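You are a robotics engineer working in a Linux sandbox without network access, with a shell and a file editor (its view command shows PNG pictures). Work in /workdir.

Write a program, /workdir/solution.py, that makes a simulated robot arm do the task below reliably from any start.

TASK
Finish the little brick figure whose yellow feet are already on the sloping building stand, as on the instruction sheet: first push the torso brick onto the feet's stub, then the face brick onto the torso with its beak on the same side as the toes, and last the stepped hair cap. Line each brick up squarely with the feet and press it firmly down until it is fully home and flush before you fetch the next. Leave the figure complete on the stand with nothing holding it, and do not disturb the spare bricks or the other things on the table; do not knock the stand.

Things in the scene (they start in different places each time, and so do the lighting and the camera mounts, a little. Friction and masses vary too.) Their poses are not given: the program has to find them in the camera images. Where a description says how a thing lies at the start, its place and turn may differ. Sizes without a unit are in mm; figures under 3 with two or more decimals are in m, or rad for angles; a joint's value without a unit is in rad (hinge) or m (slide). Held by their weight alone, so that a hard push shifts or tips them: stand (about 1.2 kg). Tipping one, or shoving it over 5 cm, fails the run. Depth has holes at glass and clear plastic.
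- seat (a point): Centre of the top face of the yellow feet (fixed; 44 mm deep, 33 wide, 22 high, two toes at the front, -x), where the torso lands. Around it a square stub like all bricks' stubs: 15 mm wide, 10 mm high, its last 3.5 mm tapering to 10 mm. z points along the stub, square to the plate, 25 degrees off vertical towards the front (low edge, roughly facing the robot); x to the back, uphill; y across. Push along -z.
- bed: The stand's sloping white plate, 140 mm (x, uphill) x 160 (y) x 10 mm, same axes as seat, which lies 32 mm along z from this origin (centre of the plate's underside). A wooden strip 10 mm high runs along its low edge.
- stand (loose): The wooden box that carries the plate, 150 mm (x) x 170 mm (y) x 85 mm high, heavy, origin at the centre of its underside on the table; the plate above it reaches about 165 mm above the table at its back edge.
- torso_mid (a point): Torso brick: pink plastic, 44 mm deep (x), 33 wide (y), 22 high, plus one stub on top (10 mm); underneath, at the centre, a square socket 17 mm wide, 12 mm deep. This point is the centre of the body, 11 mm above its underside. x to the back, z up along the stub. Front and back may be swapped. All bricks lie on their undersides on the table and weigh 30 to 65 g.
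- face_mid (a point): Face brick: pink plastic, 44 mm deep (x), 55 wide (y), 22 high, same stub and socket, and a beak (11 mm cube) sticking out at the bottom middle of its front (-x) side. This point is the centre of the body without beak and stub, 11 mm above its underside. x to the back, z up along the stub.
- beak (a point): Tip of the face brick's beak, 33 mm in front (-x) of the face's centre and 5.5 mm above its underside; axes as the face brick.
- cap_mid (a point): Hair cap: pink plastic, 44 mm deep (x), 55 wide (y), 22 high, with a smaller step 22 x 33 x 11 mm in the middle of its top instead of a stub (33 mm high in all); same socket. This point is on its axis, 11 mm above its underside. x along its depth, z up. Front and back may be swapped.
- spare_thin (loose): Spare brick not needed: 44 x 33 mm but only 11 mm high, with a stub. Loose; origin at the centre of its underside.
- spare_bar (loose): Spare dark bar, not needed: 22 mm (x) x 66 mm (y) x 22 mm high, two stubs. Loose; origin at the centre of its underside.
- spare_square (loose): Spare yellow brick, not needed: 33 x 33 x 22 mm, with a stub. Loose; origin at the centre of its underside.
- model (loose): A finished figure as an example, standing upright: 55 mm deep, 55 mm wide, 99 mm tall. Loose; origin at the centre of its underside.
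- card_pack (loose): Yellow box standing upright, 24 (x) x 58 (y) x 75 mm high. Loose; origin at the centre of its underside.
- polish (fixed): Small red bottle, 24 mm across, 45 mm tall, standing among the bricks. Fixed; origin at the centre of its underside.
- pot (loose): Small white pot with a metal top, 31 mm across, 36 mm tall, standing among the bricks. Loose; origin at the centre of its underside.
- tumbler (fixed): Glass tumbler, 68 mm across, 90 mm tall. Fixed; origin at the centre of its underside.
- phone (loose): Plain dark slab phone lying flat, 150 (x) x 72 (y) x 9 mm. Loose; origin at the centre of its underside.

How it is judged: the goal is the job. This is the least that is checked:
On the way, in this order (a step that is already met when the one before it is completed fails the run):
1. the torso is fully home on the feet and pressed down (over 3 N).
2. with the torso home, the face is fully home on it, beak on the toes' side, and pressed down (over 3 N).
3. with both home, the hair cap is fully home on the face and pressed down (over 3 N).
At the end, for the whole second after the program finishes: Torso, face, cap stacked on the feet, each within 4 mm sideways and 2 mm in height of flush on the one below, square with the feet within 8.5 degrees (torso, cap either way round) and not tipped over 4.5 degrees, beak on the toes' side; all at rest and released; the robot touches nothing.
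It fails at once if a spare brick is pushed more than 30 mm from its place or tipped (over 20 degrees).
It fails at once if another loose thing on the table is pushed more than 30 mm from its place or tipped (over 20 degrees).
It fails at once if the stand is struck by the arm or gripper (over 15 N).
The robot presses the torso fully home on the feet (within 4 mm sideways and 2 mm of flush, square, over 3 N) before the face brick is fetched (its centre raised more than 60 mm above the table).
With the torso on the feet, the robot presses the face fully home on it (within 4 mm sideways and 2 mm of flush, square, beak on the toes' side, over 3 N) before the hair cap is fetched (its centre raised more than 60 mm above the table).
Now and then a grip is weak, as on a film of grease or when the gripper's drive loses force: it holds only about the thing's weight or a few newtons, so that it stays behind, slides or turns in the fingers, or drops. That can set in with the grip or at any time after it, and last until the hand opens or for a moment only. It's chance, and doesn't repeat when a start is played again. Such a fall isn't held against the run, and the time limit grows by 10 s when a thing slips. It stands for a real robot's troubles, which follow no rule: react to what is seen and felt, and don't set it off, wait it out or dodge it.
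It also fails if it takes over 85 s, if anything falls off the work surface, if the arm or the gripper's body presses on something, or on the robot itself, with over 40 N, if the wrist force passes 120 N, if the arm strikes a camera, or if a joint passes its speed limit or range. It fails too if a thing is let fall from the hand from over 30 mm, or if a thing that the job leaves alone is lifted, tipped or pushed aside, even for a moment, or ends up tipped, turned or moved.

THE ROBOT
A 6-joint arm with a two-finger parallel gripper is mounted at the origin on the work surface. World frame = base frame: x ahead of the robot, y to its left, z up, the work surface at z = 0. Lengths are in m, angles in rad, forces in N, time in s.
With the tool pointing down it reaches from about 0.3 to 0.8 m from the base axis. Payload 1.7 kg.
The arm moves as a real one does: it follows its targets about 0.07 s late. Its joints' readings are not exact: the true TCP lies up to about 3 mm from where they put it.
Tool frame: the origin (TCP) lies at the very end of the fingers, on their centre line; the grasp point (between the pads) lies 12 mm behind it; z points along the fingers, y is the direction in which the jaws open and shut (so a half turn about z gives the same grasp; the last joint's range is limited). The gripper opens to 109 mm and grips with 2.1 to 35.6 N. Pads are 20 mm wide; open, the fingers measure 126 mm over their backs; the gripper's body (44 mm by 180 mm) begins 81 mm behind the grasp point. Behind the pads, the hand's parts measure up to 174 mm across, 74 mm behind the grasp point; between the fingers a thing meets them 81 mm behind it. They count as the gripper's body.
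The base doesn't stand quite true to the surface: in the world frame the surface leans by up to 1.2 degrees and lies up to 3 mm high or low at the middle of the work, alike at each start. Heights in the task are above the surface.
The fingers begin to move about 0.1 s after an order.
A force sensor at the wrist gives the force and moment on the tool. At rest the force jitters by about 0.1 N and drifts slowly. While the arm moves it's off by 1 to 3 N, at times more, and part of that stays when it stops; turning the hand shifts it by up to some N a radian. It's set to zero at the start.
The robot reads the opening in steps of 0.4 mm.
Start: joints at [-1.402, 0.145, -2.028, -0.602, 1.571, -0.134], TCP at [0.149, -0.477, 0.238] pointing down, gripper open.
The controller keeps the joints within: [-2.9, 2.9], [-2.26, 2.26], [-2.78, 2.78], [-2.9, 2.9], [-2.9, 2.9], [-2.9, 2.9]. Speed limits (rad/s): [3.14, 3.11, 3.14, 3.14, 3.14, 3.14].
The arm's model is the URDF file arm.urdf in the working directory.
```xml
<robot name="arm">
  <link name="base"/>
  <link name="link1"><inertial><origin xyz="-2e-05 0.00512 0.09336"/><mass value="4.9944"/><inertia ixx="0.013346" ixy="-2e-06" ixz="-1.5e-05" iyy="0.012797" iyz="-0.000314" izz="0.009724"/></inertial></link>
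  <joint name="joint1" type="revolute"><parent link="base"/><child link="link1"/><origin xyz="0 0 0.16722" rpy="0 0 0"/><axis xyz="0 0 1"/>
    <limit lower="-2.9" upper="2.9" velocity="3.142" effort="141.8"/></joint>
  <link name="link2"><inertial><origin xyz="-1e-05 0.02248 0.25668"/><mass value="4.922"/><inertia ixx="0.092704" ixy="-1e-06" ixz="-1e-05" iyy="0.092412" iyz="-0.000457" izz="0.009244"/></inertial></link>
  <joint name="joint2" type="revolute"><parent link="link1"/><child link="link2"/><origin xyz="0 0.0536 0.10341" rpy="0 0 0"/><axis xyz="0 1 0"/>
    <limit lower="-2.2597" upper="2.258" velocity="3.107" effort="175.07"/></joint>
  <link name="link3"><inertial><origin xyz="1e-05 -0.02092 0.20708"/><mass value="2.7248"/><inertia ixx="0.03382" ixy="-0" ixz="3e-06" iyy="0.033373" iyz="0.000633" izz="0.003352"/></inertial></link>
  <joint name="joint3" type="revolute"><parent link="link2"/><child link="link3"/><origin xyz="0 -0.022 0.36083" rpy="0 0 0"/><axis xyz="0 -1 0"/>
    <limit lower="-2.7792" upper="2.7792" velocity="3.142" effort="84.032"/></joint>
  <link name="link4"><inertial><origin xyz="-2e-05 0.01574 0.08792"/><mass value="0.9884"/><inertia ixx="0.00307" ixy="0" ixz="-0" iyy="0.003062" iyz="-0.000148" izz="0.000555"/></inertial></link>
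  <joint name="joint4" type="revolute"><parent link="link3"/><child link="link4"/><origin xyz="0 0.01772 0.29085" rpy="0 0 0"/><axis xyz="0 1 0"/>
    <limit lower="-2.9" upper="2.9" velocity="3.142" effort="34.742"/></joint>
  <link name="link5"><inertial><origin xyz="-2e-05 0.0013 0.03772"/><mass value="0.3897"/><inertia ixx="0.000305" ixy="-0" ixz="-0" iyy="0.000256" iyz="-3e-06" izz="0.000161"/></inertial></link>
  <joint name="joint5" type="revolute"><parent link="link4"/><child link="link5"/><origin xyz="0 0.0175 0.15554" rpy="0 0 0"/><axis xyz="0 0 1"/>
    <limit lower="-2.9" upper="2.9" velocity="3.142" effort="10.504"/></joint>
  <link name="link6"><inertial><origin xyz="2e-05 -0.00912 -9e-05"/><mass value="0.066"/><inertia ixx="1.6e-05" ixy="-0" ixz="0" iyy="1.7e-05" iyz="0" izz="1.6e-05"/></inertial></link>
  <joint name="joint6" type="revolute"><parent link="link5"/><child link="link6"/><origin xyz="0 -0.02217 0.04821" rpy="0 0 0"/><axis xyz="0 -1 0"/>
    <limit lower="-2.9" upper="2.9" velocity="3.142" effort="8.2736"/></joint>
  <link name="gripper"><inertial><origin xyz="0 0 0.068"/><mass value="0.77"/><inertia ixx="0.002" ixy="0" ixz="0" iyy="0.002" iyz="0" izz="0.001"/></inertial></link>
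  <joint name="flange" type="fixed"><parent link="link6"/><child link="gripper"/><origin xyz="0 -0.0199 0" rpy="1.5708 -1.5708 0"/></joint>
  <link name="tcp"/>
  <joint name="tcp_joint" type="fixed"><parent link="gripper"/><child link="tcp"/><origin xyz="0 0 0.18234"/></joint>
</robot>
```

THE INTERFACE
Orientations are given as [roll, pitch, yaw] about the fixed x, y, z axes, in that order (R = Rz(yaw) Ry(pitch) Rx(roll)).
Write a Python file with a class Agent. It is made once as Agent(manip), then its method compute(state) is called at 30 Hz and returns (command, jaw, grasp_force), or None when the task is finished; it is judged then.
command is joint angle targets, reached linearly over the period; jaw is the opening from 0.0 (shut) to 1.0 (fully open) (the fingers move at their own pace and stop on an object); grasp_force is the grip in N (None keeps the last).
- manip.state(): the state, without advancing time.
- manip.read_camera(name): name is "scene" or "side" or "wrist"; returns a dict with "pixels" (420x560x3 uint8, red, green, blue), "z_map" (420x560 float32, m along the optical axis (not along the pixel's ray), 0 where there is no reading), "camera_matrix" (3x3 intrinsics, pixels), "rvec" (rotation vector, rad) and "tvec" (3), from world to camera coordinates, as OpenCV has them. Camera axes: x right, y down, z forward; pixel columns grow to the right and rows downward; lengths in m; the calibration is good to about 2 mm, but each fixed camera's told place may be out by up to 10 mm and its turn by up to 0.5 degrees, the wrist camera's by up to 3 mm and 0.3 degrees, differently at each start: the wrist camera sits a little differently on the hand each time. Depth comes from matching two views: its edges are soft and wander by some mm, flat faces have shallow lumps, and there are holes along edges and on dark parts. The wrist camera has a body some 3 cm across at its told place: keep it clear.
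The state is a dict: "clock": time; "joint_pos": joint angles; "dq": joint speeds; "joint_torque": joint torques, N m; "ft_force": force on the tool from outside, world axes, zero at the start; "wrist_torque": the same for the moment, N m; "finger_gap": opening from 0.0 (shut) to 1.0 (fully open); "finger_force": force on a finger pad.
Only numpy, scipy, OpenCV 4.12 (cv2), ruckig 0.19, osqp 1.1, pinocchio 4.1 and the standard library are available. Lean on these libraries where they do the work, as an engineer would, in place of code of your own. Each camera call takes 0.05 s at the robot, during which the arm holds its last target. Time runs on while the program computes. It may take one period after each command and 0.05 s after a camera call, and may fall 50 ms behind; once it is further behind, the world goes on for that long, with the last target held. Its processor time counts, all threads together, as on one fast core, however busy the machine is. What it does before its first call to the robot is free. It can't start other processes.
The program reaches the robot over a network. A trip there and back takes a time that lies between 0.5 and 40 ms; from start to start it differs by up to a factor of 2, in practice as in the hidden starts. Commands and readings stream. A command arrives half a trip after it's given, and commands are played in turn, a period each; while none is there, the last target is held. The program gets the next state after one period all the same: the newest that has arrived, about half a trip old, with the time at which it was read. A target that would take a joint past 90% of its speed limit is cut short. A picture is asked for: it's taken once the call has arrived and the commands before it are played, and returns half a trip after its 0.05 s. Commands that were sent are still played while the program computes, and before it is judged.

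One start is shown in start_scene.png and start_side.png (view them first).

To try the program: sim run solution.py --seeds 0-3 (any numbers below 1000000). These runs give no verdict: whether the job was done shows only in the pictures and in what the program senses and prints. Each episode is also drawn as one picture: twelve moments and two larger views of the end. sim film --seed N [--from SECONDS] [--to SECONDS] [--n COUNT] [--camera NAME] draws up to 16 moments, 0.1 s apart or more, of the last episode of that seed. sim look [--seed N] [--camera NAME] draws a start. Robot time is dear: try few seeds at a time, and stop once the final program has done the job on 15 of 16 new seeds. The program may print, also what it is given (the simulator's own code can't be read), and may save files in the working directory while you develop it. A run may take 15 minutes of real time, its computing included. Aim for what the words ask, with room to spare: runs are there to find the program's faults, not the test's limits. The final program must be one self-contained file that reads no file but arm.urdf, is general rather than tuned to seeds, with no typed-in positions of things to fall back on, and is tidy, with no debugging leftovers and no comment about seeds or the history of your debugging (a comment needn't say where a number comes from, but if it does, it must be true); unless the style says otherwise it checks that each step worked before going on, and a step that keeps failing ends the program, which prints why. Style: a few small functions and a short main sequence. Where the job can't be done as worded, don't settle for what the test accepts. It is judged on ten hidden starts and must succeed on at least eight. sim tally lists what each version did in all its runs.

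View /workdir/start_scene.png

View /workdir/start_side.png

```bash
cd /workdir; ls -la; sim --help; cat arm.urdf | head -50; nproc; python3 -c "import matplotlib; print(matplotlib.__version__)"
```

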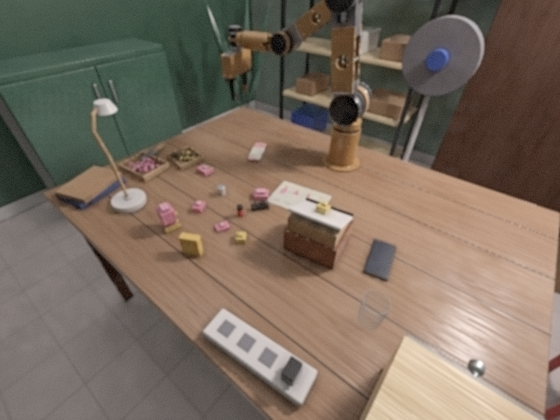

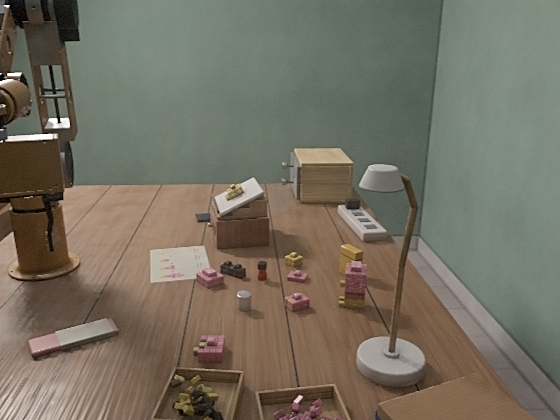

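```text
total 660
drwxr-xr-x  3 agent agent   4096 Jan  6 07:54 .
drwxr-xr-x 23 root  root    4096 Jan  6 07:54 ..
-rw-r--r--  1 agent agent   3046 Jan  1  1970 arm.urdf
drwxr-xr-x  2 agent agent   4096 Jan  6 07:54 pics
-rw-r--r--  1 agent agent 327774 Jan  1  1970 start_scene.png
-rw-r--r--  1 agent agent 325318 Jan  1  1970 start_side.png
usage: sim [-h] {run,look,film,tally} ...

positional arguments:
  {run,look,film,tally}

options:
  -h, --help            show this help message and exit
<robot name="arm">
  <link name="base"/>
  <link name="link1"><inertial><origin xyz="-2e-05 0.00512 0.09336"/><mass value="4.9944"/><inertia ixx="0.013346" ixy="-2e-06" ixz="-1.5e-05" iyy="0.012797" iyz="-0.000314" izz="0.009724"/></inertial></link>
  <joint name="joint1" type="revolute"><parent link="base"/><child link="link1"/><origin xyz="0 0 0.16722" rpy="0 0 0"/><axis xyz="0 0 1"/>
    <limit lower="-2.9" upper="2.9" velocity="3.142" effort="141.8"/></joint>
  <link name="link2"><inertial><origin xyz="-1e-05 0.02248 0.25668"/><mass value="4.922"/><inertia ixx="0.092704" ixy="-1e-06" ixz="-1e-05" iyy="0.092412" iyz="-0.000457" izz="0.009244"/></inertial></link>
  <joint name="joint2" type="revolute"><parent link="link1"/><child link="link2"/><origin xyz="0 0.0536 0.10341" rpy="0 0 0"/><axis xyz="0 1 0"/>
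    <limit lower="-2.2597" upper="2.258" velocity="3.107" effort="175.07"/></joint>
  <link name="link3"><inertial><origin xyz="1e-05 -0.02092 0.20708"/><mass value="2.7248"/><inertia ixx="0.03382" ixy="-0" ixz="3e-06" iyy="0.033373" iyz="0.000633" izz="0.003352"/></inertial></link>
  <joint name="joint3" type="revolute"><parent link="link2"/><child link="link3"/><origin xyz="0 -0.022 0.36083" rpy="0 0 0"/><axis xyz="0 -1 0"/>
    <limit lower="-2.7792" upper="2.7792" velocity="3.142" effort="84.032"/></joint>
  <link name="link4"><inertial><origin xyz="-2e-05 0.01574 0.08792"/><mass value="0.9884"/><inertia ixx="0.00307" ixy="0" ixz="-0" iyy="0.003062" iyz="-0.000148" izz="0.000555"/></inertial></link>
  <joint name="joint4" type="revolute"><parent link="link3"/><child link="link4"/><origin xyz="0 0.01772 0.29085" rpy="0 0 0"/><axis xyz="0 1 0"/>
    <limit lower="-2.9" upper="2.9" velocity="3.142" effort="34.742"/></joint>
  <link name="link5"><inertial><origin xyz="-2e-05 0.0013 0.03772"/><mass value="0.3897"/><inertia ixx="0.000305" ixy="-0" ixz="-0" iyy="0.000256" iyz="-3e-06" izz="0.000161"/></inertial></link>
  <joint name="joint5" type="revolute"><parent link="link4"/><child link="link5"/><origin xyz="0 0.0175 0.15554" rpy="0 0 0"/><axis xyz="0 0 1"/>
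    <limit lower="-2.9" upper="2.9" velocity="3.142" effort="10.504"/></joint>
  <link name="link6"><inertial><origin xyz="2e-05 -0.00912 -9e-05"/><mass value="0.066"/><inertia ixx="1.6e-05" ixy="-0" ixz="0" iyy="1.7e-05" iyz="0" izz="1.6e-05"/></inertial></link>
  <joint name="joint6" type="revolute"><parent link="link5"/><child link="link6"/><origin xyz="0 -0.02217 0.04821" rpy="0 0 0"/><axis xyz="0 -1 0"/>
    <limit lower="-2.9" upper="2.9" velocity="3.142" effort="8.2736"/></joint>
  <link name="gripper"><inertial><origin xyz="0 0 0.068"/><mass value="0.77"/><inertia ixx="0.002" ixy="0" ixz="0" iyy="0.002" iyz="0" izz="0.001"/></inertial></link>
  <joint name="flange" type="fixed"><parent link="link6"/><child link="gripper"/><origin xyz="0 -0.0199 0" rpy="1.5708 -1.5708 0"/></joint>
  <link name="tcp"/>
  <joint name="tcp_joint" type="fixed"><parent link="gripper"/><child link="tcp"/><origin xyz="0 0 0.18234"/></joint>
</robot>4
Traceback (most recent call last):
  File "<string>", line 1, in <module>
    import matplotlib; print(matplotlib.__version__)
    ^^^^^^^^^^^^^^^^^
ModuleNotFoundError: No module named 'matplotlib'
```

```bash
cd /workdir; sim run --help; sim look --help; sim film --help; for s in 1 2 3 4; do sim look --seed $s; done; sim look --seed 1 --camera wrist; ls pics
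```

```text
usage: sim run [-h] [--seeds SEEDS] [--film] program

positional arguments:
  program

options:
  -h, --help     show this help message and exit
  --seeds SEEDS
  --film
usage: sim look [-h] [--seed SEED] [--camera CAMERA]

options:
  -h, --help       show this help message and exit
  --seed SEED
  --camera CAMERA
usage: sim film [-h] [--seed SEED] [--from START] [--to STOP] [--n N]
                [--camera CAMERA]

options:
  -h, --help       show this help message and exit
  --seed SEED
  --from START
  --to STOP
  --n N
  --camera CAMERA
picture: /workdir/pics/look_1.png
picture: /workdir/pics/look_2.png
picture: /workdir/pics/look_3.png
picture: /workdir/pics/look_4.png
picture: /workdir/pics/look_5.png
look_1.png
look_2.png
look_3.png
look_4.png
look_5.png
```

```bash
cd /workdir; python3 -c "
import cv2
for i in range(1,6): print(cv2.imread(f'pics/look_{i}.png').shape)"
```

View /workdir/pics/look_1.png

View /workdir/pics/look_2.png

View /workdir/pics/look_3.png

View /workdir/pics/look_4.png

View /workdir/pics/look_5.png

```text
(420, 560, 3)
(420, 560, 3)
(420, 560, 3)
(420, 560, 3)
(420, 560, 3)
```

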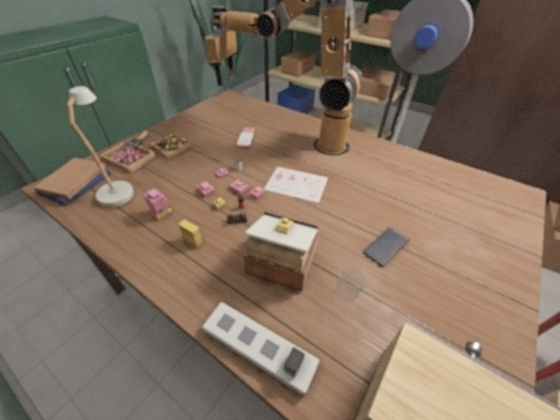

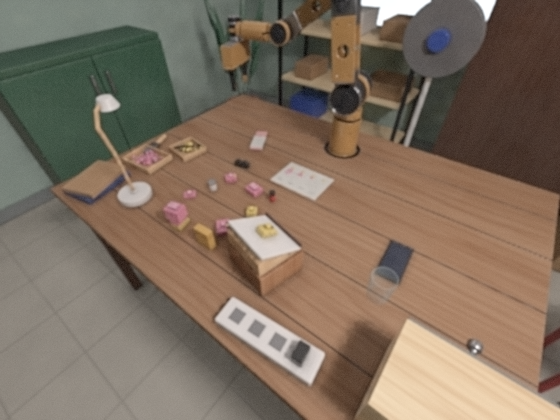

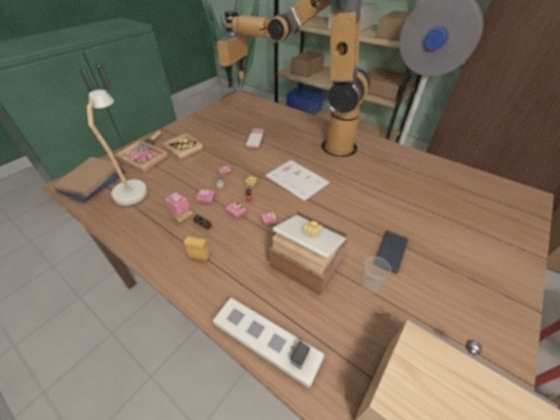

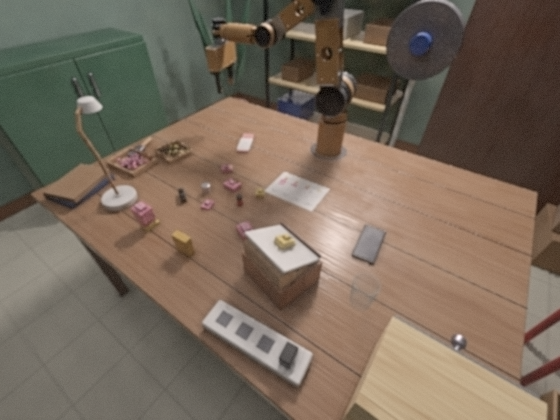

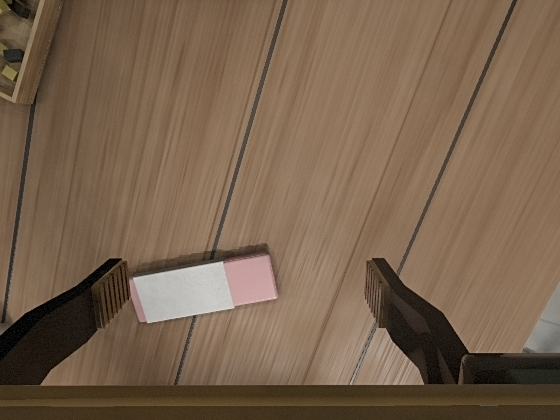

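```bash
mkdir -p /workdir/dev/data; cd /workdir; cat > dev/grab0.py <<'E'
import numpy as np, pickle, time, os
class Agent:
    def __init__(s, manip):
        s.m = manip
    def compute(s, st):
        d = {n: s.m.read_camera(n) for n in ("scene","side","wrist")}
        d['state']=st
        print(st, os.getcwd())
        pickle.dump(d, open(f'/workdir/dev/data/g0_{time.time():.2f}.pkl','wb'))
        return None
E
sim run dev/grab0.py --seeds 1-2; ls dev/data
```

```text
seed 1: ran (1.47 s)
  peaks (forces smoothed over 0.04 s; joint_speed as a share of its limit): {'wrist_N': 0.08, 'joint_speed': 0.0}
  printed:
    {'clock': 0.0, 'joint_pos': array([-1.40200826,  0.14560552, -2.02908471, -0.60193027,  1.57079315,
           -0.13399809]), 'dq': array([-0.00085054,  0.00042008, -0.00271066, -0.00013947,  0.00291147,
            0.0020707 ]), 'joint_torque': array([ 3.21180913e-01, -1.73398545e+01,  1.71421792e+01, -3.17610761e+00,
            2.30180616e-02,  1.31451138e-02]), 'ft_force': array([0., 0., 0.]), 'wrist_torque': array([0.01024331, 0.00682848, 0.00385979]), 'finger_force': 0.0, 'finger_gap': 0.9999816142673286} /workdir
seed 2: ran (1.47 s)
  peaks (forces smoothed over 0.04 s; joint_speed as a share of its limit): {'wrist_N': 0.08, 'joint_speed': 0.0}
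  printed:
    {'clock': 0.0, 'joint_pos': array([-1.40200391,  0.14560563, -2.02908263, -0.60192735,  1.57078964,
           -0.1339955 ]), 'dq': array([-0.00117696, -0.00121416,  0.00118904,  0.00091387,  0.00164316,
           -0.00213786]), 'joint_torque': array([ 3.18140766e-01, -1.73524204e+01,  1.71345665e+01, -3.17850884e+00,
            8.55871286e-03, -1.03988020e-02]), 'ft_force': array([0., 0., 0.]), 'wrist_torque': array([-0.00015725,  0.00148813,  0.00112219]), 'finger_force': 0.0, 'finger_gap': 0.9999816142673286} /workdir
2 run
g0_1799222165.51.pkl
g0_1799222165.53.pkl
```

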